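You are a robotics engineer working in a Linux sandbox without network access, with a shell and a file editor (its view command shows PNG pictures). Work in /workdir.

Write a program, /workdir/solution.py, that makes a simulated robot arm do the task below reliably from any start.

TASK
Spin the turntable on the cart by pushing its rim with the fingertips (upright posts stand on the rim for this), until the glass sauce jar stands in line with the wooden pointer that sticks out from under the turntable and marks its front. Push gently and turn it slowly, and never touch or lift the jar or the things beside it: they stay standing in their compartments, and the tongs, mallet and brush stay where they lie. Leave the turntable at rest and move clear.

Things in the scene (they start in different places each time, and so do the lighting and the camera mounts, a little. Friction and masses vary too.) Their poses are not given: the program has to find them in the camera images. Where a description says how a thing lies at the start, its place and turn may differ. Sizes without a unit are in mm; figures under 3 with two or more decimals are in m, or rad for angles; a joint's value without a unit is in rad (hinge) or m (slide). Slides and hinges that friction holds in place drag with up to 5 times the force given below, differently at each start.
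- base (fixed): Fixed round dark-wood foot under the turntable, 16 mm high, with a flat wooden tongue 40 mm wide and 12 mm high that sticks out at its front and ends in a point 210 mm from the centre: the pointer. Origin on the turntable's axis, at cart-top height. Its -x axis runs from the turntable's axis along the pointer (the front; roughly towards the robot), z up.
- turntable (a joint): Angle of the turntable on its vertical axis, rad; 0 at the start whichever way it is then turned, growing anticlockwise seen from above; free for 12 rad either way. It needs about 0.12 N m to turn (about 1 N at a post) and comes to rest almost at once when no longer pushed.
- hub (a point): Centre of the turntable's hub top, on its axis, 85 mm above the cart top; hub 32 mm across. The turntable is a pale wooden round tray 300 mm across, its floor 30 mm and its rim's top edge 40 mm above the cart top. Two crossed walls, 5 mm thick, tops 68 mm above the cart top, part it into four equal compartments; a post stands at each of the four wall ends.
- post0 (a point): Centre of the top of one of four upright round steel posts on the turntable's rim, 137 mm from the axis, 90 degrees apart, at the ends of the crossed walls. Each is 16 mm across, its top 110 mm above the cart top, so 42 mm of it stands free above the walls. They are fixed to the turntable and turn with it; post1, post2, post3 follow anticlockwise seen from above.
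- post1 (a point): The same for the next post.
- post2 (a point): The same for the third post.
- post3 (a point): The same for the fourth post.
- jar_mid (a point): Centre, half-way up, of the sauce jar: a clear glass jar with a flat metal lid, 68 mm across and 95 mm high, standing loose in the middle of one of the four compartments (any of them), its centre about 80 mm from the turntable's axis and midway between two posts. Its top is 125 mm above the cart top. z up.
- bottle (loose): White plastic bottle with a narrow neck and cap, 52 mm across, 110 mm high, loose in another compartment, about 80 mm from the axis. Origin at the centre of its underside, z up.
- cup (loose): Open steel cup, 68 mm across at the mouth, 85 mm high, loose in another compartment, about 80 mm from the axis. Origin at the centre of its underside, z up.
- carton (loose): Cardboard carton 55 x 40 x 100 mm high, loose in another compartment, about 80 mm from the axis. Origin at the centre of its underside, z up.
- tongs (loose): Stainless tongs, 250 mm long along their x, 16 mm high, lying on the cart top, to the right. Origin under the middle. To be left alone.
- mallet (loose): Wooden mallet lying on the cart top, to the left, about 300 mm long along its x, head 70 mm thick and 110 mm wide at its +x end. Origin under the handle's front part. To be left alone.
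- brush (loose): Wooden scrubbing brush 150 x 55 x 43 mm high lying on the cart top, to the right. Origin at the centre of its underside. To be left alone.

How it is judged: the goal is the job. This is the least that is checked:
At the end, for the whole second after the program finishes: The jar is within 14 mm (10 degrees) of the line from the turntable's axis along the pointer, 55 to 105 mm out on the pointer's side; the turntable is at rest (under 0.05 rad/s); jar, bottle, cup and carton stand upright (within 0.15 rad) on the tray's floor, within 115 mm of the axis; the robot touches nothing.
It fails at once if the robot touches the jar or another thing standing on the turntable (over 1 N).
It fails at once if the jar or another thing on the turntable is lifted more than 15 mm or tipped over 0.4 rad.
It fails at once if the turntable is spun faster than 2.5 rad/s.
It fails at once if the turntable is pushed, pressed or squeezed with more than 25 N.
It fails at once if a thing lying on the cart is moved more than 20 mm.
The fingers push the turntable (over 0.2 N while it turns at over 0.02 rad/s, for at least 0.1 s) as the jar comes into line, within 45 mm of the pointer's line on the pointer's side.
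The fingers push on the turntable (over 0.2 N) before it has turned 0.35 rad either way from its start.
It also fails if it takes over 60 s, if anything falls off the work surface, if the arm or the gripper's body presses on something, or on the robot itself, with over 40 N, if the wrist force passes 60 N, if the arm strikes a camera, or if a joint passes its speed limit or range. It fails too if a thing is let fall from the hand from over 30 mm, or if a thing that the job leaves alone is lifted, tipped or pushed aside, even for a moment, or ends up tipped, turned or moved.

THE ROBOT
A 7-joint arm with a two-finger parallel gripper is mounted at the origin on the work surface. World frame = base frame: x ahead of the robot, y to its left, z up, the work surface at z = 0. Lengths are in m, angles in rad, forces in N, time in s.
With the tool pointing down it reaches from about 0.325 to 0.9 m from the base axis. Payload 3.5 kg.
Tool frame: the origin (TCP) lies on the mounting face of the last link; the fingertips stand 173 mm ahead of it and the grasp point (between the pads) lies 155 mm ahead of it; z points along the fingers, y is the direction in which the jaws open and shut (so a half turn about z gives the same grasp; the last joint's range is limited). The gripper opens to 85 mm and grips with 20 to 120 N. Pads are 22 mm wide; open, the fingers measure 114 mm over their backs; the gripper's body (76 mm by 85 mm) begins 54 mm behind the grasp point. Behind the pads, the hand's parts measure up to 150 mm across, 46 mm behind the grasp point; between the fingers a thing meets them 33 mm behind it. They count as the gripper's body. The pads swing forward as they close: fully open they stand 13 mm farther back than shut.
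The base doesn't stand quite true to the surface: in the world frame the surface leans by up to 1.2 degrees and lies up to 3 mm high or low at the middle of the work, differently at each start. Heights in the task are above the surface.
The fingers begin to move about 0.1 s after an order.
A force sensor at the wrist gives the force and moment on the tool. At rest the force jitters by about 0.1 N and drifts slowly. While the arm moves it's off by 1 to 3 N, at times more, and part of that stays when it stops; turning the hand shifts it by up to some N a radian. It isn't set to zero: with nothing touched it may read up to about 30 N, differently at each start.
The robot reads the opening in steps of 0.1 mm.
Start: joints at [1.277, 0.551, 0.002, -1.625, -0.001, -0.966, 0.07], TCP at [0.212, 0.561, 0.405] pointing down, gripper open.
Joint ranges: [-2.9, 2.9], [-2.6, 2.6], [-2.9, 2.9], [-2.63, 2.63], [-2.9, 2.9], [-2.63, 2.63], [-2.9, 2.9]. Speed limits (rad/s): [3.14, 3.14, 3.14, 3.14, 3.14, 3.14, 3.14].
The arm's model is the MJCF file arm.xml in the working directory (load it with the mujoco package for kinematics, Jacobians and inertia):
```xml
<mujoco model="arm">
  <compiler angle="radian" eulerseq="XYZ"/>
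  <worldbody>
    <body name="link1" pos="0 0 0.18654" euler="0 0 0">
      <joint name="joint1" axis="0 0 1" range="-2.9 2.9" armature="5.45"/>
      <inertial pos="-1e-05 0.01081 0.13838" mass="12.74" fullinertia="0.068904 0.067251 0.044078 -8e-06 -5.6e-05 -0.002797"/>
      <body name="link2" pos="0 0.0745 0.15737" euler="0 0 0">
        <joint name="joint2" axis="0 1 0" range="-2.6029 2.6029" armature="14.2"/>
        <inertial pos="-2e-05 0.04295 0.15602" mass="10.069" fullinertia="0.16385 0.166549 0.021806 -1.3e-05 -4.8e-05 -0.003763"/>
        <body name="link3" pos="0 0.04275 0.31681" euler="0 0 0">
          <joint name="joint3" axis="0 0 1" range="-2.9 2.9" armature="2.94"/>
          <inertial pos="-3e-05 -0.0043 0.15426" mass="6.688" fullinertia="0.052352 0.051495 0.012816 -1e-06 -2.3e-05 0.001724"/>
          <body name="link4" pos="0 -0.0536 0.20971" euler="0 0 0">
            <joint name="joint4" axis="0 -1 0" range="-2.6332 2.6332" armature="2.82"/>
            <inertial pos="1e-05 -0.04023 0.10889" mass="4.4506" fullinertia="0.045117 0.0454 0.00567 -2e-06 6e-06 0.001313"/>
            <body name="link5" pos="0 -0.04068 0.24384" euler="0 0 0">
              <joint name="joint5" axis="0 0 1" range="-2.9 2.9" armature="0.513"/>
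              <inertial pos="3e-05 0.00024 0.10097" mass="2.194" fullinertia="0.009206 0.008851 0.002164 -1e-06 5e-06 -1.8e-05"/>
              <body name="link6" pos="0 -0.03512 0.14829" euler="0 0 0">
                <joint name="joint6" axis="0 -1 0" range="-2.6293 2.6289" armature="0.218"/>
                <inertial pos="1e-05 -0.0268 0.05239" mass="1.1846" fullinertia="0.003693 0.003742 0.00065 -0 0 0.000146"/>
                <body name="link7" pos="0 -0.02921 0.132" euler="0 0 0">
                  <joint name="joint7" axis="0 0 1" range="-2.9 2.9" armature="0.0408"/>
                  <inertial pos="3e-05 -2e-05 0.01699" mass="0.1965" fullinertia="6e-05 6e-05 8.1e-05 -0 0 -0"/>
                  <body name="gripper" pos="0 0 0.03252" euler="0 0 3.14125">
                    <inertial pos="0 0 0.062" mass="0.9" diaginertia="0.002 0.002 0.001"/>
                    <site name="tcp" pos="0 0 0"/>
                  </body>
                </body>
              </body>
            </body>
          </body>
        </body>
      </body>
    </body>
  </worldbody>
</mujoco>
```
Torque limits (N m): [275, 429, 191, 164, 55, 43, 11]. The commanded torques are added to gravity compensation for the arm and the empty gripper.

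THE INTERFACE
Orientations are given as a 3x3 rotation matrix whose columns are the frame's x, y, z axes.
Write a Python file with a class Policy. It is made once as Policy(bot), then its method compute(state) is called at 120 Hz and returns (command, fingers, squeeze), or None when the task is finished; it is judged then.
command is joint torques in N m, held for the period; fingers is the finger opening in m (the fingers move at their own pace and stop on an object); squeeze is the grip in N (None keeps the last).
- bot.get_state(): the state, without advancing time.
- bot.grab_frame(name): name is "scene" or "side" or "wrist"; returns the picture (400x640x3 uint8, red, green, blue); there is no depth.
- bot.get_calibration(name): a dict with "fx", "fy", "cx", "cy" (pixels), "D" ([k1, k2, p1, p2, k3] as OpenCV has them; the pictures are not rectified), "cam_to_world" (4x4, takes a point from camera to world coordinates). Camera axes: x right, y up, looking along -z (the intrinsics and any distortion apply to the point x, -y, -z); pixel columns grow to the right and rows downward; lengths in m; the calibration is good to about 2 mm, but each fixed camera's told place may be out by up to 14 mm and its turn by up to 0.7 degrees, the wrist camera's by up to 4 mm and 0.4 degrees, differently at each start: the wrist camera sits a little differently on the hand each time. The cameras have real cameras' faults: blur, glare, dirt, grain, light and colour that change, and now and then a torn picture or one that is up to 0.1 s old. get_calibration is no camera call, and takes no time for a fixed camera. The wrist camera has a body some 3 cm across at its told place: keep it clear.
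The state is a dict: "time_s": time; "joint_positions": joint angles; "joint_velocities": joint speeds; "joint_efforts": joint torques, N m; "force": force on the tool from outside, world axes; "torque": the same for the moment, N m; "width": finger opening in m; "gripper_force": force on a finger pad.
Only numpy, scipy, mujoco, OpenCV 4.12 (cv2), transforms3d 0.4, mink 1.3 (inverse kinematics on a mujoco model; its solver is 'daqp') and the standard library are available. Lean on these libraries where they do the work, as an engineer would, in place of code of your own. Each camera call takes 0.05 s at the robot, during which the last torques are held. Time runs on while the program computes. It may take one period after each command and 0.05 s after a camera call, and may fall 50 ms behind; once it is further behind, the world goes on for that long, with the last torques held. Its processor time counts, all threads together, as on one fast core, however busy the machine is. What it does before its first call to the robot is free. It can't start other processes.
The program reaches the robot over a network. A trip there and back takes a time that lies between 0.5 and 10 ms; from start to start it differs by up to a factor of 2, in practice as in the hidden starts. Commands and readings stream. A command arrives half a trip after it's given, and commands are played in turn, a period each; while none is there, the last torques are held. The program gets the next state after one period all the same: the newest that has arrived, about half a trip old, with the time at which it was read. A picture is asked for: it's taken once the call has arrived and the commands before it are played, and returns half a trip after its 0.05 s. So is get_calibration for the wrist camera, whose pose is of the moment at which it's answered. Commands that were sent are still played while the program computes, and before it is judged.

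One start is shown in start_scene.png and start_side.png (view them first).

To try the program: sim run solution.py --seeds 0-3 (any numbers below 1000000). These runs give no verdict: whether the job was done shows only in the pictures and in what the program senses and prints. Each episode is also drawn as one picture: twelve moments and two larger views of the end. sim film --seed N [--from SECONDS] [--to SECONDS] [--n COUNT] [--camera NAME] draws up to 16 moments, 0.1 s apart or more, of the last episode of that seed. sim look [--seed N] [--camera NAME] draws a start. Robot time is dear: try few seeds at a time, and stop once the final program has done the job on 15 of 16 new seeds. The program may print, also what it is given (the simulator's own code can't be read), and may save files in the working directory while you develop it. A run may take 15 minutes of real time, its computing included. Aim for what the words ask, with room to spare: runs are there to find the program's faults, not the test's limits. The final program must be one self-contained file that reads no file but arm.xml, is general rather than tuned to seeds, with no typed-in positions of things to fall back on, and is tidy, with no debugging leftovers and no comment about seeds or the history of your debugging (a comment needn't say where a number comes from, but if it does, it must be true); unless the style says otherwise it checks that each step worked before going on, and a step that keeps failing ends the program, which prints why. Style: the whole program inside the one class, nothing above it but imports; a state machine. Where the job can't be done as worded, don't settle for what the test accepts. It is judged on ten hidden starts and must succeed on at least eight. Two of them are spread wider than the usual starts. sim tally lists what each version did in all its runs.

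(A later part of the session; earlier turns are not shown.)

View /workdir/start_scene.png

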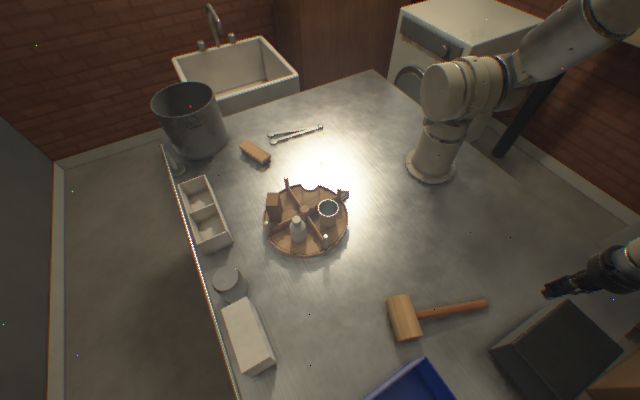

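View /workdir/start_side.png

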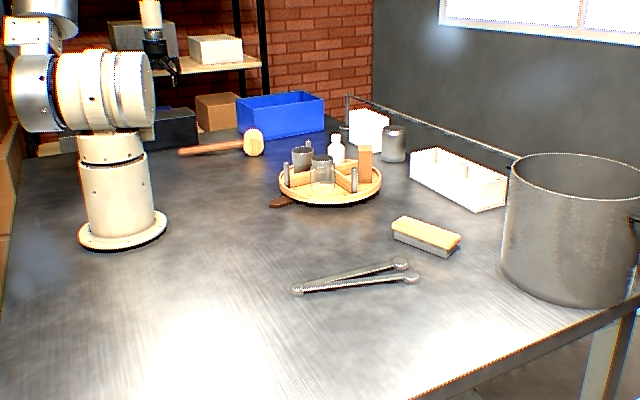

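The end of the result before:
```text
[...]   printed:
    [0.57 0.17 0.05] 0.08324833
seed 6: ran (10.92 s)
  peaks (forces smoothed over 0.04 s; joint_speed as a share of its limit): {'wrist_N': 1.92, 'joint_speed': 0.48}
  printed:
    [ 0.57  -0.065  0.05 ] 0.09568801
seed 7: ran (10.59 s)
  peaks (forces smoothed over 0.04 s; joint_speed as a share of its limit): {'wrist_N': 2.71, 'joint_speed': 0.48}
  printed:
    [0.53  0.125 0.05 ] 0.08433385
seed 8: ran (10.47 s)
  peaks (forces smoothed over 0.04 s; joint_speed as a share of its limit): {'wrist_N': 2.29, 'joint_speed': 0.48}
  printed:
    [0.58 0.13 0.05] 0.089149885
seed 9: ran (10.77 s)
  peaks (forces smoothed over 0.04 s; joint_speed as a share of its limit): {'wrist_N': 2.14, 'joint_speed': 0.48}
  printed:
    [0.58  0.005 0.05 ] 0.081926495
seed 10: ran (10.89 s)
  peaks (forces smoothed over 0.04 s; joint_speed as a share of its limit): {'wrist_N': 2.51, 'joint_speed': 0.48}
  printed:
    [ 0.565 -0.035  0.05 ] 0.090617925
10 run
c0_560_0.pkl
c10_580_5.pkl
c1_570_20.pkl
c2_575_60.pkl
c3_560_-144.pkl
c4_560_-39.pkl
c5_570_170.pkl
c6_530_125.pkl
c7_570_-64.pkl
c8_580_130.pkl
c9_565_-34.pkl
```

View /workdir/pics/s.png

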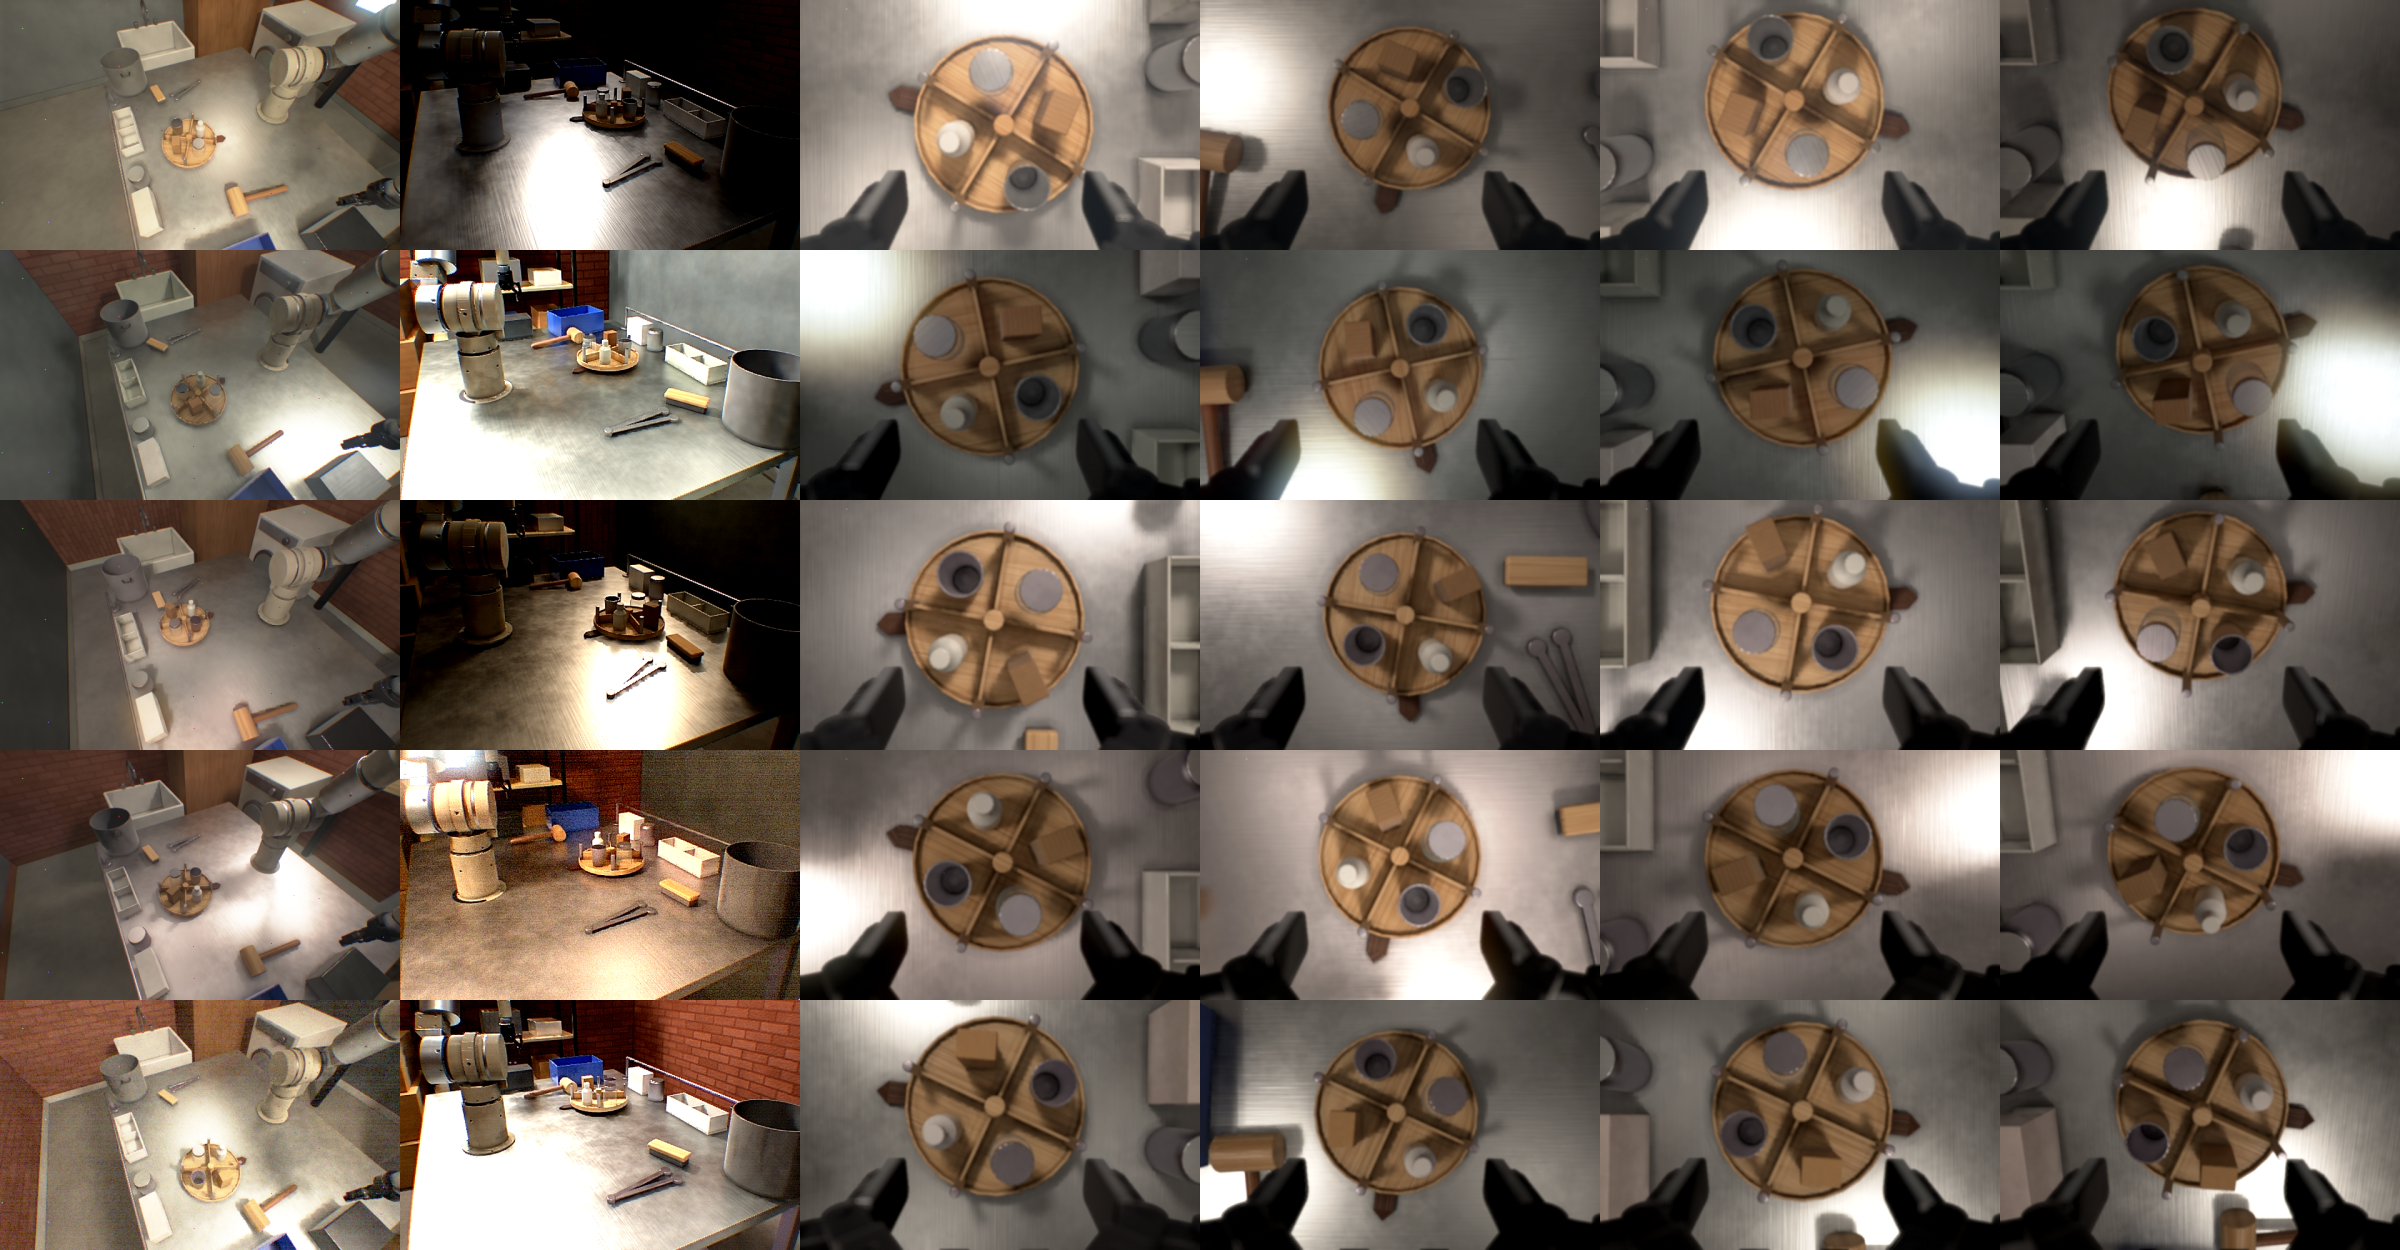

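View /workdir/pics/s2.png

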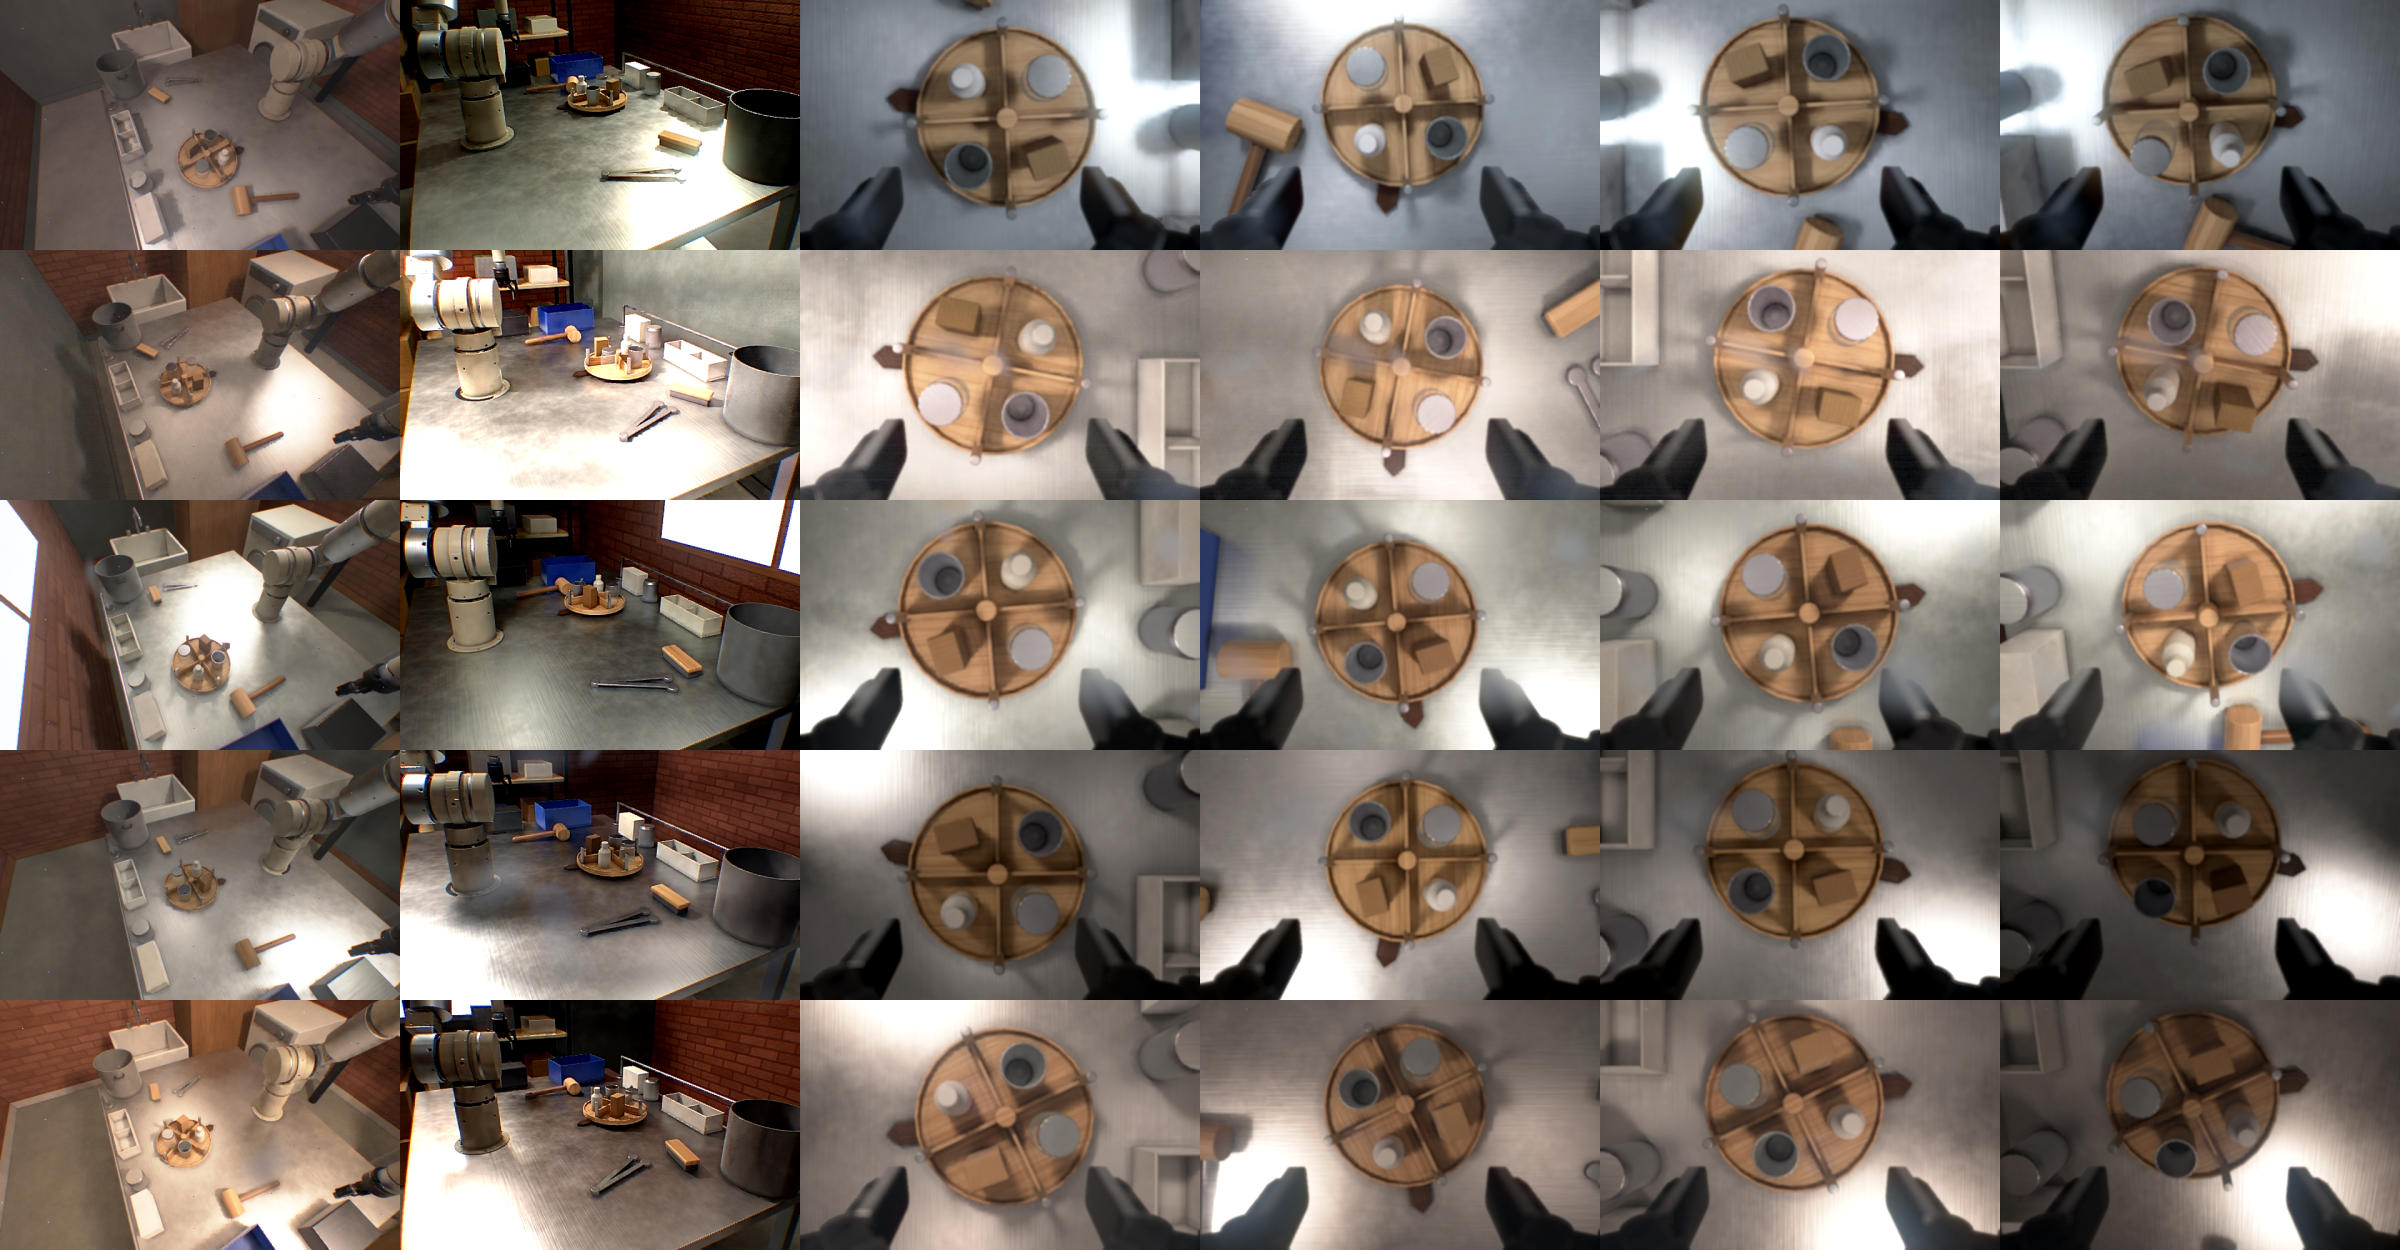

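```bash
cd /workdir; cat > solution.py <<'E'
import cv2
import mink
import mujoco
import numpy as np
from scipy.interpolate import CubicSpline
from scipy.ndimage import gaussian_filter1d
from scipy.optimize import least_squares
from scipy.spatial.transform import Rotation


class Policy:
    """Turns the turntable by one of its posts until the jar is in line with the pointer.

    LOCATE -> AIM <-> LOOK -> DECIDE -> HOVER -> LOWER -> PUSH -> WITHDRAW -> AIM ...

    Each state is a method that runs with the arm at rest. It checks what went before, may
    start a motion, and returns the next state. DECIDE ends the job when a survey with the
    wrist camera shows the jar in line. Angles on the turntable are bearings in the world frame.
    """

    # The things, in m; heights are above the cart top.
    TRAY_R, RIM_Z, WALL_Z = 0.150, 0.040, 0.068
    POST_CIRCLE, POST_R = 0.137, 0.008
    ITEM_CIRCLE, LID_R, LID_Z = 0.080, 0.034, 0.125
    POINTER_Z, POINTER_HALF_WIDTH = 0.012, 0.020

    # The hand and the push.
    TIP_AHEAD, PAD_HALF_WIDTH, OPEN, SHUT, SQUEEZE = 0.173, 0.011, 0.085, 0.0, 20.0
    PUSH_Z, HOVER_Z = 0.086, 0.190      # fingertip heights
    LEAN = np.radians(10)               # the hand leans outwards, away from the things on the tray
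    RUN_UP = 0.012                      # gap between fingers and post on the way down and up
    TURN_SPEED = 0.35                   # rad/s, the turntable's top speed
    LOWER_FORCE, PUSH_FORCE = 8.0, 15.0  # changes of wrist force that stop a motion
    IN_LINE = np.radians(3)

    # The survey: camera height, and camera headings relative to the turntable's bearing.
    VIEW_Z = 0.56
    VIEW_YAWS = np.radians([90, 0, -90, -45, 45, 120])

    # The servo and the limits on retries.
    PERIOD, KP, KD, KI, WINDUP = 1 / 120, 300.0, 28.0, 1200.0, 0.012
    JOINT_SPEED, JOINT_MARGIN, SETTLE = 1.5, 0.1, 0.3
    MAX_LOCATES, MAX_SURVEYS, MAX_PUSHES, DEADLINE = 4, 3, 4, 58.0

    def __init__(self, bot):
        self.bot = bot
        self.model = mujoco.MjModel.from_xml_path("arm.xml")
        self.data = mujoco.MjData(self.model)
        self.config = mink.Configuration(self.model)
        self.tool_task = mink.FrameTask("tcp", "site", 1.0, 0.5, lm_damping=1e-3)
        self.elbow_task = mink.PostureTask(self.model, cost=np.array([0, 0, 0.02, 0, 0, 0, 0]))
        self.elbow_task.set_target(np.zeros(7))

        self.now = bot.get_state()
        camera = np.array(bot.get_calibration("wrist")["cam_to_world"])
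        self.camera_to_tool = np.linalg.inv(camera) @ self.tool_pose(self.joints())

        self.states = {
            "LOCATE": self.locate, "AIM": self.aim, "LOOK": self.look, "DECIDE": self.decide,
            "HOVER": self.hover, "LOWER": self.lower, "PUSH": self.push, "WITHDRAW": self.withdraw,
        }
        self.state = "LOCATE"
        self.motion = None
        self.blocked = False
        self.fingers = self.OPEN
        self.integral = np.zeros(7)
        self.goal = self.joints()
        self.locates = self.bad_surveys = self.pushes = 0
        self.centre = self.plan = None
        self.yaws, self.sightings = [], []

    def compute(self, state):
        self.now = state
        if state["time_s"] > self.DEADLINE:
            self.state = self.give_up("out of time")
        elif self.motion is None:
            self.state = self.states[self.state]()
        if self.state in ("DONE", "FAILED"):
            return None
        torque = np.zeros(7) if self.motion is None else self.servo()
        return torque, self.fingers, self.SQUEEZE

    # ---------------------------------------------------------------- states

    def locate(self):
        """Find the turntable roughly with a fixed camera; retries alternate between the two."""
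        if self.locates == self.MAX_LOCATES:
            return self.give_up("the turntable was not found")
        view = self.take_view(("scene", "side")[self.locates % 2])
        self.locates += 1
        self.centre = self.find_tray(view, np.arange(0.3, 0.9, 0.005), np.arange(-0.5, 0.5, 0.005))
        return "LOCATE" if self.centre is None else self.begin_survey()

    def aim(self):
        """Bring the wrist camera straight above the turntable at the next heading."""
        yaw = np.arctan2(self.centre[1], self.centre[0]) + self.yaws.pop(0)
        camera = self.pose(Rotation.from_euler("Z", yaw - np.pi / 2), [*self.centre, self.VIEW_Z])
        path = self.solve_path([camera @ self.camera_to_tool], self.goal)
        if path is None:
            return self.give_up("the view above the turntable is out of reach")
        self.fingers = self.OPEN
        self.start_motion([self.goal, *path], duration=0.8, hold=False)
        return "LOOK"

    def look(self):
        """Measure one picture; go on to further headings until three pictures agree."""
        sighting = self.measure(self.take_view("wrist"), self.centre)
        if sighting is not None:
            self.sightings.append(sighting)
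            self.centre = np.mean([s["centre"] for s in self.sightings], axis=0)
        self.survey = self.combine(self.sightings)
        if self.survey is not None:
            self.centre = self.survey["centre"]
            return "DECIDE"
        if self.yaws:
            return "AIM"
        self.bad_surveys += 1
        if self.bad_surveys == self.MAX_SURVEYS:
            return self.give_up("no agreeing pictures of the jar, the posts and the pointer")
        return self.begin_survey() if self.sightings else "LOCATE"

    def decide(self):
        """Finish if the jar is in line; otherwise plan a push the shorter way round."""
        turn = self.wrap(self.survey["pointer"] - self.survey["jar"])
        print(f"{self.now['time_s']:.1f} s: the jar is {np.degrees(turn):+.1f} degrees from the pointer")
        if abs(turn) < self.IN_LINE:
            return "DONE"
        if self.pushes == self.MAX_PUSHES:
            return self.give_up("the jar is still out of line after several pushes")
        self.pushes += 1
        self.plan = self.plan_push(turn)
        if self.plan is None:
            return self.give_up("no post can be followed within the arm's reach")
        return "HOVER"

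    def hover(self):
        """Shut the fingers and bring them above the gap behind the post."""
        self.fingers = self.SHUT
        self.start_motion([self.goal, self.plan["down"][0]], duration=1.5)
        return "LOWER"

    def lower(self):
        """Go down beside the post, provided that the hand is shut and in place."""
        if self.now["width"] > self.SHUT + 0.004 or not self.arrived():
            print("the hand is not shut and in place above the post")
            return self.begin_survey()
        self.start_motion(self.plan["down"], duration=2.2, force_limit=self.LOWER_FORCE)
        return "PUSH"

    def push(self):
        """Follow the posts' circle, driving the post ahead of the fingers."""
        if self.blocked or not self.arrived():
            print("the fingers did not get down beside the post")
            return "WITHDRAW"
        duration = max(1.5, self.plan["sweep"] / self.TURN_SPEED + 1.2)
        self.start_motion(self.plan["arc"], duration, ramp=min(0.5, 1.2 / duration),
                          force_limit=self.PUSH_FORCE)
        return "WITHDRAW"

    def withdraw(self):
        """Back away from the post and rise; the survey that follows checks the push."""
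        if self.blocked:
            print("stopped by the wrist force")
        tool = self.tool_pose(self.goal)
        tip = tool[:3, 3] + self.TIP_AHEAD * tool[:3, 2]
        gap = self.RUN_UP if self.plan["pushed"] else 0.0
        back, rise = -gap * self.plan["facing"] * tool[:3, 0], self.HOVER_Z - tip[2]
        shifts = [back * min(1, 2 * u) + [0, 0, rise * u ** 3] for u in np.linspace(0, 1, 9)[1:]]
        path = self.solve_path([self.pose(Rotation.identity(), s) @ tool for s in shifts], self.goal)
        if path is None:
            return self.give_up("no way up from the post")
        self.start_motion([self.goal, *path], duration=1.8)
        return self.begin_survey()

    def begin_survey(self):
        """Start a survey from the side to which the wrist is already turned."""
        self.sightings = []
        self.yaws = list(self.VIEW_YAWS * (1 if self.goal[6] < 0.2 else -1))
        return "AIM"

    def give_up(self, reason):
        print("Giving up:", reason)
        return "FAILED"

    # ---------------------------------------------------------------- planning and control

    def plan_push(self, turn):
        """Joint paths for the handiest post and side of the hand, or None if there are none."""
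        sense = np.sign(turn)
        touch = sense * np.arcsin((self.POST_R + self.PAD_HALF_WIDTH) / self.POST_CIRCLE)
        run_up = sense * self.RUN_UP / self.POST_CIRCLE
        options = []
        for post in self.survey["wall"] + np.arange(4) * np.pi / 2:
            angles = np.linspace(post - touch - run_up, post - touch + turn, 4 + int(abs(turn) / 0.2))
            tips = self.centre + self.POST_CIRCLE * self.heading(angles)
            cramped = max(0.0, 0.45 - np.linalg.norm(tips, axis=1).min())
            for side in (1, -1):
                wrist = np.arctan2(tips[:, 1], tips[:, 0]) - angles - side * np.pi / 2
                wrist -= wrist.mean() - self.wrap(wrist.mean())
                options.append((np.abs(wrist).max() + 15 * cramped, angles, side, wrist[0]))
        for _, angles, side, wrist in sorted(options, key=lambda option: option[0]):
            heights = np.linspace(self.HOVER_Z, self.PUSH_Z, 5)
            poses = [self.push_pose(angles[0], z, side, touch) for z in heights]
            poses += [self.push_pose(a, self.PUSH_Z, side, touch) for a in angles[1:]]
            path = self.solve_path(poses, np.append(self.goal[:6], np.clip(wrist, -2.8, 2.8)))
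            if path is not None:
                return {"down": path[:5], "arc": path[4:], "sweep": abs(angles[-1] - angles[0]),
                        "facing": side * sense, "pushed": True}
        return None

    def push_pose(self, angle, height, side, touch):
        """Tool pose with the fingertips at a bearing on the posts' circle, the pads' edges leading."""
        lean = Rotation.from_euler("ZY", [angle + touch, self.LEAN])
        turn = lean * Rotation.from_euler("ZX", [side * np.pi / 2, np.pi])
        tip = np.append(self.centre + self.POST_CIRCLE * self.heading(angle), height)
        return self.pose(turn, tip - turn.apply([0, 0, self.TIP_AHEAD]))

    def solve_path(self, poses, seed):
        """Joint angles for a run of tool poses, or None if one is out of reach."""
        self.config.update(seed)
        path = []
        for pose in poses:
            self.tool_task.set_target(mink.SE3.from_matrix(pose))
            for _ in range(40):
                step = mink.solve_ik(self.config, [self.tool_task, self.elbow_task], 1.0, "daqp", 1e-6)
                size = np.abs(step).max()
                self.config.integrate_inplace(step, 0.4 / max(size, 0.4))
                if size < 1e-3:
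                    break
            missed = np.linalg.norm(self.tool_task.compute_error(self.config)) > 1e-3
            if missed or np.any(np.abs(self.config.q) > self.model.jnt_range[:, 1] - self.JOINT_MARGIN):
                return None
            path.append(self.config.q.copy())
        return path

    def start_motion(self, path, duration, ramp=0.5, force_limit=np.inf, hold=True):
        """Run through joint waypoints, speeding up and slowing down over a share `ramp` of the time."""
        path = np.array(path)
        travel = np.abs(np.diff(path, axis=0)).max() * (len(path) - 1)
        duration = max(duration, travel / (1 - ramp) / self.JOINT_SPEED)
        u = np.linspace(0, 1, 101)
        speed = np.sin(np.pi / 2 * np.minimum(1, np.minimum(u, 1 - u) / ramp)) ** 2
        progress = np.cumsum(speed) - speed / 2
        joints = CubicSpline(np.linspace(0, 1, len(path)), path)(progress / progress[-1])
        self.motion = {"curve": CubicSpline(u * duration, joints, bc_type="clamped"), "time": 0.0,
                       "duration": duration, "force_limit": force_limit,
                       "force": np.array(self.now["force"])}
        self.goal = path[-1]
        self.blocked = False

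    def servo(self):
        """Torques that follow the motion; an unexpected force halts it where the arm is."""
        motion = self.motion
        if np.linalg.norm(self.now["force"] - motion["force"]) > motion["force_limit"]:
            self.start_motion([self.joints()] * 2, duration=0.1)
            self.blocked = True
            motion = self.motion
        t = min(motion["time"], motion["duration"])
        error = motion["curve"](t) - self.joints()
        lag = motion["curve"](t, 1) - self.now["joint_velocities"]
        self.integral = np.clip(self.integral + error * self.PERIOD, -self.WINDUP, self.WINDUP)
        wanted = motion["curve"](t, 2) + self.KP * error + self.KD * lag + self.KI * self.integral
        motion["time"] += self.PERIOD
        if motion["time"] > motion["duration"] + self.SETTLE:
            # The next state may take its time: leave the arm to gravity compensation and friction.
            self.motion = None
            return np.zeros(7)
        self.data.qpos[:] = self.joints()
        mujoco.mj_forward(self.model, self.data)
        torque = np.zeros(7)
        mujoco.mj_mulM(self.model, self.data, torque, wanted)
        return torque

    def arrived(self):
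        tip = np.array([0, 0, self.TIP_AHEAD, 1])
        return np.linalg.norm((self.tool_pose(self.joints()) - self.tool_pose(self.goal)) @ tip) < 0.005

    def joints(self):
        return np.array(self.now["joint_positions"])

    def tool_pose(self, joints):
        self.config.update(joints)
        return self.config.get_transform_frame_to_world("tcp", "site").as_matrix()

    # ---------------------------------------------------------------- vision

    def take_view(self, name):
        return self.bot.grab_frame(name).astype(np.float32), self.bot.get_calibration(name)

    @staticmethod
    def sample(view, points, height):
        """Colours seen at a 2-D array of (x, y) points on a level plane."""
        image, cal = view
        camera = np.array(cal["cam_to_world"])
        local = (points - camera[:2, 3]) @ camera[:2, :3] + (height - camera[2, 3]) * camera[2, :3]
        x, y = -local[..., 0] / local[..., 2], local[..., 1] / local[..., 2]
        k1, k2, p1, p2, k3 = cal["D"]
        r2 = np.minimum(x * x + y * y, 2.0)
        radial = 1 + r2 * (k1 + r2 * (k2 + r2 * k3))
        u = cal["fx"] * (x * radial + 2 * p1 * x * y + p2 * (r2 + 2 * x * x)) + cal["cx"]
        v = cal["fy"] * (y * radial + 2 * p2 * x * y + p1 * (r2 + 2 * y * y)) + cal["cy"]
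        return cv2.remap(image, u.astype(np.float32), v.astype(np.float32), cv2.INTER_LINEAR,
                         borderMode=cv2.BORDER_REPLICATE)

    def polar(self, view, centre, radii, angles, height):
        """Colours around a centre: a row for each angle, a column for each radius."""
        return self.sample(view, centre + radii[:, None] * self.heading(angles)[:, None], height)

    @staticmethod
    def warmth(colours):
        """High for wood and cardboard, near zero for steel and white, whatever the brightness."""
        return (colours[..., 0] - colours[..., 2]) / (colours.sum(axis=-1) + 20)

    @staticmethod
    def lightness(colours):
        return np.log(colours.mean(axis=-1) + 8)

    def find_tray(self, view, xs, ys):
        """The point of a grid with the best wooden disc of the tray's size about it, or None."""
        grid = np.dstack(np.meshgrid(xs, ys))
        warm = self.warmth(self.sample(view, grid, self.RIM_Z))
        warm = np.clip(warm - np.percentile(warm, 35), 0, 0.12)
        span = np.arange(-0.2, 0.201, xs[1] - xs[0])
        r = np.hypot(*np.meshgrid(span, span))
        disc, ring = r < self.TRAY_R, (r > self.TRAY_R + 0.01) & (r < 0.2)
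        score = cv2.filter2D(warm, -1, disc / disc.sum() - ring / ring.sum(),
                             borderType=cv2.BORDER_CONSTANT)
        return grid.reshape(-1, 2)[score.argmax()] if score.max() > 0.03 else None

    def fit_rim(self, view, centre):
        """Centre of the circle at which the wood ends, or None if that is not the tray's rim."""
        angles, radii = np.radians(np.arange(0, 360, 2)), np.arange(0.130, 0.170, 0.0005)
        for _ in range(2):
            warm = self.warmth(self.polar(view, centre, radii, angles, self.RIM_Z))
            edge = radii[gaussian_filter1d(warm, 3, axis=1, order=1).argmin(axis=1)]
            points = centre + edge[:, None] * self.heading(angles)
            fit = least_squares(lambda p: np.linalg.norm(points - p[:2], axis=1) - p[2],
                                [*centre, np.median(edge)], loss="cauchy", f_scale=0.001)
            centre = fit.x[:2]
        round_enough = np.mean(np.abs(fit.fun) < 0.0025) > 0.6
        self.dbg['rim']=(fit.x[2],np.mean(np.abs(fit.fun) < 0.0025))
        return centre if round_enough and abs(fit.x[2] - self.TRAY_R) < 0.008 else None

    def find_walls(self, view, centre):
        """Bearing of the crossed walls, whose tops show as thin light lines."""
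        angles, radii = np.radians(np.arange(0, 360, 0.5)), np.arange(0.030, 0.125, 0.003)
        along = centre + radii[:, None] * self.heading(angles)[:, None]
        across = 0.006 * self.heading(angles + np.pi / 2)[:, None]
        left, middle, right = (self.lightness(self.sample(view, along + k * across, self.WALL_Z))
                               for k in (1, 0, -1))
        ridge = np.clip(middle - np.maximum(left, right), -0.05, 0.2).mean(axis=1)
        score = gaussian_filter1d(ridge.reshape(4, -1).mean(axis=0), 2, mode="wrap")
        self.dbg['wall']=(score.max(),np.roll(score,-score.argmax())[16:-16].max())
        return angles[score.argmax()]

    def find_pointer(self, view, centre):
        """Bearing of the dark, warm tongue beyond the rim, or None."""
        angles, radii = np.radians(np.arange(0, 360, 0.5)), np.arange(0.168, 0.196, 0.002)
        colours = self.polar(view, centre, radii, angles, self.POINTER_Z)
        redness = (colours[..., 0] - colours[..., 1]) / (colours.sum(axis=-1) + 20)
        profile = (8 * redness - self.lightness(colours)).mean(axis=1)
        half = round(self.POINTER_HALF_WIDTH / radii.mean() / angles[1])
        inside = np.mean([np.roll(profile, k) for k in range(-half, half + 1)], axis=0)
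        flank = np.mean([np.roll(profile, k) for k in range(-3, 4)], axis=0)
        left, right = np.roll(flank, half + 4), np.roll(flank, -half - 4)
        red = gaussian_filter1d(redness.mean(axis=1), half / 2, mode="wrap")
        score = np.where((red > np.median(red) + 0.015) & (inside > np.maximum(left, right) + 0.2),
                         inside - (left + right) / 2, 0)
        self.dbg['ptr']=(score.max(),np.roll(score,-score.argmax())[30:-30].max(),red[score.argmax()]-np.median(red))
        return angles[score.argmax()] if score.max() > 0 else None

    def find_lid(self, view, place):
        """The best grey disc of the lid's size near a place: its centre, and how lid-like it is.

        The carton is not grey, the bottle does not fill the disc, and the cup is unevenly lit
        inside, with a dark bottom.
        """
        span = np.arange(-0.060, 0.0605, 0.001)
        offsets = np.dstack(np.meshgrid(span, span))
        r = np.linalg.norm(offsets, axis=2)
        colours = self.sample(view, place + offsets, self.LID_Z)
        warm = self.warmth(colours)
        wood = np.median(warm[(r > 0.040) & (r < 0.050)])
        steel = np.median(self.warmth(view[0][::8, ::8]))
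        steel = np.percentile(self.warmth(view[0][::8, ::8]), 35)
        grey = np.clip(1.5 - 2 * (warm - steel) / max(wood - steel, 0.03), 0, 1)
        disc, ring = r < self.LID_R, (r >= self.LID_R) & (r < self.LID_R + 0.006)
        match = cv2.filter2D(grey, -1, disc / disc.sum() - 0.5 * ring / ring.sum())
        offset = offsets.reshape(-1, 2)[np.where(r < 0.018, match, -1).argmax()]
        r = np.linalg.norm(offsets - offset, axis=2)
        filled = grey[(r > self.LID_R - 0.007) & (r < self.LID_R - 0.002)].mean()
        dark, light = np.percentile(self.lightness(colours)[r < self.LID_R - 0.005], [5, 95])
        self.dbg.setdefault('lid',[]).append((filled,light-dark,dark))
        return place + offset, filled - 2 * (light - dark)

    def measure(self, view, guess):
        """Turntable, pointer and the four compartments in one wrist picture, or None."""
        self.dbg={}
        span = np.arange(-0.25, 0.25, 0.005)
        centre = self.find_tray(view, guess[0] + span, guess[1] + span)
        if centre is not None:
            centre = self.fit_rim(view, centre)
        if centre is None:
            return None
        wall, pointer = self.find_walls(view, centre), self.find_pointer(view, centre)
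        middles = wall + np.pi / 4 + np.arange(4) * np.pi / 2
        lids, scores = zip(*(self.find_lid(view, centre + self.ITEM_CIRCLE * d) for d in self.heading(middles)))
        x, y = lids[np.argmax(scores)] - centre
        self.dbg['sc']=scores;self.dbg['off']=(np.hypot(x,y),np.degrees(self.wrap(np.arctan2(y,x)-middles[np.argmax(scores)])))
        runner_up, best = np.sort(scores)[-2:]
        if pointer is None:
            return None
        return {"centre": centre, "wall": wall, "pointer": pointer, "jar": np.arctan2(y, x),
                "camera": np.array(view[1]["cam_to_world"])[:2, :2]}

    def combine(self, sightings):
        return None

    # ---------------------------------------------------------------- geometry

    @staticmethod
    def pose(rotation, position):
        matrix = np.eye(4)
        matrix[:3, :3], matrix[:3, 3] = rotation.as_matrix(), position
        return matrix

    @staticmethod
    def heading(angle):
        return np.stack([np.cos(angle), np.sin(angle)], axis=-1)

    @staticmethod
    def wrap(angle, period=2 * np.pi):
        return (angle + period / 2) % period - period / 2
E
cat > dev/off.py <<'E'
import sys,glob,pickle,time,numpy as np,cv2
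sys.path.insert(0,'.')
from solution import Policy
np.set_printoptions(precision=2,suppress=True,linewidth=220)
p=Policy.__new__(Policy)
for f in sorted(glob.glob('data/c*')):
    d=pickle.load(open(f,'rb'));V=[(v['im'].astype('f4'),v['cal']) for v in d['views']]
    g=[p.find_tray(v,np.arange(0.3, 0.9, 0.005), np.arange(-0.5, 0.5, 0.005)) for v in V[:2]]
    print(f,[None if x is None else x*1000 for x in g])
    for v in ([V[3],V[2],V[10]] if 'c0_' in f else V[2:5]):
        t=time.time();s=p.measure(v,g[0]);t=time.time()-t
        D=p.dbg
        if s: print('  ',s['centre']*1000,np.degrees([s['wall'],s['pointer'],s['jar']]),'rim %.4f %.2f'%D['rim'],np.array(D['wall']),np.array(D['ptr']),np.array(D['sc']),np.array(D['off'])*[1000,1],'%.3f'%t);print('           ',np.array(D['lid']).T.ravel())
        else: print('  none',D)
E
python dev/off.py
python - <<'E'
import pickle,cv2
d=pickle.load(open('/workdir/data/c0_560_0.pkl','rb'))
a=d['views'][11]['im'][230:,200:420,::-1];b=d['views'][10]['im'][230:,20:240,::-1]
import numpy as np
cv2.imwrite('/workdir/pics/s.png',cv2.resize((255*(np.hstack([a,b])/255)**.6).astype('u1'),None,fx=3,fy=3,interpolation=cv2.INTER_CUBIC))
E
```

View /workdir/pics/s.png

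```text
data/c0_560_0.pkl [array([560.,   0.]), array([535., -45.])]
   [566.64  -2.33] [  82.    163.5  -142.99] rim 0.1488 0.94 [ 0.11 -0.  ] [1.27 0.   0.08] [-0.46  0.22 -0.92 -0.27] [75.    0.01] 0.037
            [0.04 0.69 0.37 1.   0.25 0.24 0.64 0.63 5.21 5.29 4.93 4.52]
   [564.78   1.48] [  82.    163.5  -142.39] rim 0.1490 0.96 [ 0.11 -0.01] [1.47 0.   0.09] [-0.71  0.15 -0.78 -0.26] [75.61  0.61] 0.033
            [0.   0.71 0.35 1.   0.36 0.28 0.57 0.63 5.04 5.17 4.99 4.38]
   [568.25   2.71] [  82.    163.5  -142.39] rim 0.1489 0.93 [ 0.1 -0. ] [1.34 0.   0.09] [-0.53  0.19 -0.56 -0.25] [75.61  0.61] 0.034
            [0.02 0.7  0.31 1.   0.28 0.26 0.44 0.62 5.18 5.26 5.14 4.5 ]
data/c10_580_5.pkl [array([580.,   5.]), array([555., -30.])]
   [590.7   -4.06] [ 25.5  190.   -18.11] rim 0.1485 0.95 [ 0.13 -0.01] [1.09 0.   0.08] [-0.31 -1.54 -0.96  0.33] [73.03  1.39] 0.031
            [1.   0.23 0.01 0.73 0.66 0.89 0.48 0.2  3.96 4.4  4.4  4.67]
   [590.95  -8.23] [ 25.5 190.  -17.6] rim 0.1484 0.94 [ 0.13 -0.01] [1.2  0.   0.09] [-0.39 -1.09 -1.    0.37] [71.77  1.9 ] 0.033
            [1.   0.24 0.01 0.77 0.69 0.67 0.51 0.2  3.69 4.38 4.18 4.45]
   [586.58  -7.75] [ 25.5  190.   -17.36] rim 0.1484 0.96 [ 0.13 -0.01] [1.17 0.   0.09] [-0.41 -1.43 -1.02  0.36] [72.73  2.14] 0.030
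            [1.   0.24 0.01 0.74 0.71 0.83 0.51 0.19 3.84 4.36 4.27 4.57]
data/c1_570_20.pkl [array([575.,  20.]), array([570., -10.])]
   [579.32  -1.34] [ 59.   166.   103.64] rim 0.1488 0.87 [ 0.11 -0.01] [0.96 0.   0.08] [ 0.09 -1.18 -0.11 -1.11] [77.82 -0.36] 0.031
            [0.62 0.22 0.98 0.01 0.26 0.7  0.54 0.56 5.11 4.77 4.24 4.52]
   [575.47  -1.07] [ 59.  166.  102.6] rim 0.1488 0.91 [ 0.11 -0.01] [1.15 0.   0.1 ] [ 0.1  -1.3  -0.28 -1.39] [79.54 -1.4 ] 0.031
            [0.65 0.29 0.98 0.   0.27 0.79 0.63 0.69 4.44 4.13 3.49 3.72]
   [576.05   2.99] [ 59.   166.   103.64] rim 0.1488 0.90 [ 0.11 -0.01] [1.   0.   0.08] [ 0.   -1.23 -0.1  -1.27] [77.82 -0.36] 0.031
            [0.61 0.24 0.98 0.   0.3  0.74 0.54 0.63 4.83 4.56 3.98 4.26]
data/c2_575_60.pkl [array([575.,  60.]), array([ 480., -115.])]
   [562.28  50.73] [ 12.   196.   150.03] rim 0.1480 0.78 [ 0.13 -0.01] [1.24 0.   0.1 ] [-1.76 -0.45 -1.43 -0.72] [83.22  3.03] 0.034
            [0.   0.49 0.05 0.99 0.88 0.47 0.74 0.86 3.6  4.37 4.03 3.12]
   [563.51  55.91] [ 12.   196.   150.37] rim 0.1481 0.85 [ 0.12 -0.01] [1.23 0.   0.1 ] [-1.61 -0.29 -1.35 -0.4 ] [84.09  3.37] 0.033
            [0.   0.51 0.08 1.   0.81 0.4  0.72 0.7  3.82 4.58 4.27 3.47]
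   [568.66  54.57] [ 12.   196.   150.03] rim 0.1480 0.84 [ 0.13 -0.01] [1.27 0.48 0.1 ] [-1.74 -0.43 -1.24 -0.62] [83.22  3.03] 0.032
            [0.01 0.5  0.07 0.99 0.87 0.47 0.66 0.81 3.58 4.34 3.99 3.09]
data/c3_560_-144.pkl [array([ 560., -145.]), array([ 530., -200.])]
   [ 552.94 -161.53] [ 79.5  182.5   35.33] rim 0.1471 0.73 [ 0.03 -0.01] [1.49 0.   0.12] [-0.85 -1.29 -0.75  0.26] [78.36  0.83] 0.039
            [0.99 0.33 0.   0.6  0.92 0.81 0.38 0.17 3.59 4.51 4.39 4.83]
   [ 553.14 -159.88] [ 79.5  182.5   34.31] rim 0.1473 0.79 [ 0.04 -0.  ] [1.64 0.   0.13] [-0.99 -1.24 -0.72  0.33] [78.61 -0.19] 0.035
            [0.99 0.36 0.01 0.62 0.99 0.8  0.36 0.14 3.25 4.26 4.15 4.58]
   [ 555.44 -160.61] [ 79.5  182.    35.76] rim 0.1473 0.74 [ 0.05 -0.  ] [1.55 0.   0.12] [-0.73 -1.15 -0.66  0.28] [77.55  1.26] 0.041
            [0.98 0.34 0.   0.6  0.86 0.74 0.33 0.16 3.58 4.52 4.39 4.78]
data/c4_560_-39.pkl [array([560., -40.]), array([395., 360.])]
   [569.33 -41.42] [ 63.5  166.   -74.28] rim 0.1468 0.83 [ 0.11 -0.01] [1.5  1.16 0.1 ] [-1.4  -0.41 -0.13 -1.22] [71.54 -2.78] 0.041
            [0.26 1.   0.81 0.01 0.83 0.71 0.47 0.61 4.22 3.51 4.34 3.96]
   [569.34 -42.15] [ 63.5  166.   -73.51] rim 0.1477 0.87 [ 0.13 -0.01] [1.35 0.   0.08] [-1.2  -0.18 -0.1  -1.1 ] [71.82 -2.01] 0.037
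            [0.24 1.   0.83 0.01 0.72 0.59 0.47 0.55 4.71 4.06 4.72 4.4 ]
   [569.6  -43.57] [ 63.5  166.   -74.28] rim 0.1468 0.83 [ 0.1  -0.01] [1.52 0.   0.1 ] [-1.34 -0.41 -0.2  -1.24] [71.54 -2.78] 0.041
            [0.25 1.   0.79 0.   0.8  0.7  0.5  0.62 4.24 3.45 4.25 3.89]
data/c5_570_170.pkl [array([570., 170.]), array([545.,  85.])]
   [566.43 176.31] [ 65.   172.5  -73.43] rim 0.1483 0.93 [ 0.09 -0.01] [1.73 0.   0.12] [-2.04 -1.83  0.16 -1.06] [78.43 -3.43] 0.037
            [0.   0.25 0.62 0.98 1.02 1.04 0.23 1.02 3.79 4.07 4.4  3.28]
   [569.45 171.28] [ 65.   172.5  -73.43] rim 0.1480 0.93 [ 0.07 -0.01] [1.77 0.   0.13] [-1.87 -1.78  0.18 -1.08] [78.43 -3.43] 0.044
            [0.   0.29 0.6  0.98 0.94 1.03 0.21 1.03 3.8  4.   4.31 3.15]
   [564.79 168.72] [ 65.   172.   -73.43] rim 0.1479 0.86 [ 0.08 -0.01] [1.7  0.   0.13] [-1.8  -1.74  0.21 -1.06] [78.43 -3.43] 0.036
            [0.   0.3  0.59 0.99 0.9  1.02 0.19 1.02 3.83 4.04 4.35 3.23]
data/c6_530_125.pkl [array([530., 125.]), array([465.,  40.])]
   [543.28 114.99] [  3.   170.5   45.45] rim 0.1499 0.90 [ 0.11 -0.  ] [2.08 1.03 0.15] [ 0.08 -1.53 -0.64 -2.05] [83.43 -2.55] 0.035
            [0.64 0.29 1.   0.   0.28 0.91 0.82 1.02 4.9  4.33 3.53 3.92]
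   [541.5  116.82] [  3.   170.5   44.96] rim 0.1497 0.93 [ 0.1 -0. ] [1.97 0.   0.14] [ 0.19 -1.44 -0.43 -1.93] [84.13 -3.04] 0.035
            [0.62 0.26 1.   0.   0.22 0.85 0.71 0.97 5.1  4.57 3.86 4.1 ]
   [543.68 118.39] [  3.   170.5   44.48] rim 0.1498 0.91 [ 0.1 -0. ] [2.   0.   0.15] [ 0.09 -1.65 -0.57 -2.07] [83.43 -3.52] 0.036
            [0.64 0.28 1.   0.   0.27 0.96 0.79 1.03 5.01 4.37 3.67 3.93]
data/c7_570_-64.pkl [array([570., -65.]), array([445., 415.])]
   [561.93 -71.41] [  79.5   176.5  -143.34] rim 0.1494 0.93 [ 0.04 -0.  ] [1.26 0.   0.07] [-1.09 -0.05 -0.22 -0.78] [85.93  2.16] 0.039
            [0.11 0.61 1.   0.25 0.6  0.33 0.61 0.51 4.52 5.16 4.31 4.86]
   [559.94 -70.36] [  79.5   176.5  -143.73] rim 0.1496 0.96 [ 0.04 -0.01] [1.02 0.   0.05] [-0.89  0.16 -0.17 -0.84] [86.74  1.77] 0.033
            [0.   0.65 1.   0.29 0.45 0.24 0.58 0.56 4.71 5.2  4.3  4.85]
   [560.95 -68.69] [  79.5   176.5  -143.73] rim 0.1495 0.93 [ 0.03 -0.01] [1.21 0.   0.07] [-1.07 -0.02 -0.28 -0.81] [86.74  1.77] 0.036
            [0.   0.62 1.   0.38 0.54 0.32 0.64 0.59 4.62 5.16 4.26 4.87]
data/c8_580_130.pkl [array([580., 130.]), array([540.,  75.])]
   [561.9  131.96] [  5.   190.   -40.09] rim 0.1482 0.95 [ 0.11 -0.01] [1.34 0.   0.11] [-1.52 -0.3  -1.42  0.07] [81.41 -0.09] 0.034
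            [0.21 1.   0.   0.68 0.87 0.65 0.71 0.3  4.43 4.05 4.29 4.86]
   [560.84 133.39] [  4.5  190.   -39.59] rim 0.1482 0.96 [ 0.11 -0.01] [1.47 0.   0.12] [-1.51 -0.34 -1.34  0.15] [81.53  0.91] 0.035
            [0.21 1.   0.   0.7  0.86 0.67 0.67 0.27 4.38 3.99 4.27 4.82]
   [562.21 134.58] [  4.5  190.5  -40.12] rim 0.1482 0.96 [ 0.11 -0.01] [1.34 0.   0.11] [-1.6  -0.43 -1.6   0.09] [82.17  0.38] 0.033
            [0.22 1.   0.   0.68 0.91 0.72 0.8  0.3  4.33 3.94 4.16 4.82]
data/c9_565_-34.pkl [array([565., -35.]), array([420., 385.])]
   [565.85 -56.15] [  1.   168.5  -43.26] rim 0.1464 0.81 [ 0.08 -0.01] [1.61 0.   0.1 ] [-0.59 -1.77 -1.64  0.19] [69.41  0.74] 0.035
            [0.99 0.   0.13 0.69 0.79 0.89 0.88 0.25 3.31 3.75 4.02 4.32]
   [567.83 -50.95] [  1.   168.   -43.26] rim 0.1468 0.92 [ 0.08 -0.01] [1.61 0.   0.1 ] [-0.39 -1.47 -1.49  0.25] [69.41  0.74] 0.034
            [1.   0.   0.09 0.73 0.69 0.74 0.79 0.24 3.77 4.22 4.49 4.66]
   [573.03 -53.38] [  1.   168.5  -43.26] rim 0.1463 0.89 [ 0.08 -0.02] [1.74 0.   0.11] [-0.59 -1.7  -1.31  0.22] [69.41  0.74] 0.033
            [0.99 0.   0.09 0.59 0.79 0.85 0.7  0.18 3.42 3.88 4.22 4.38]
```

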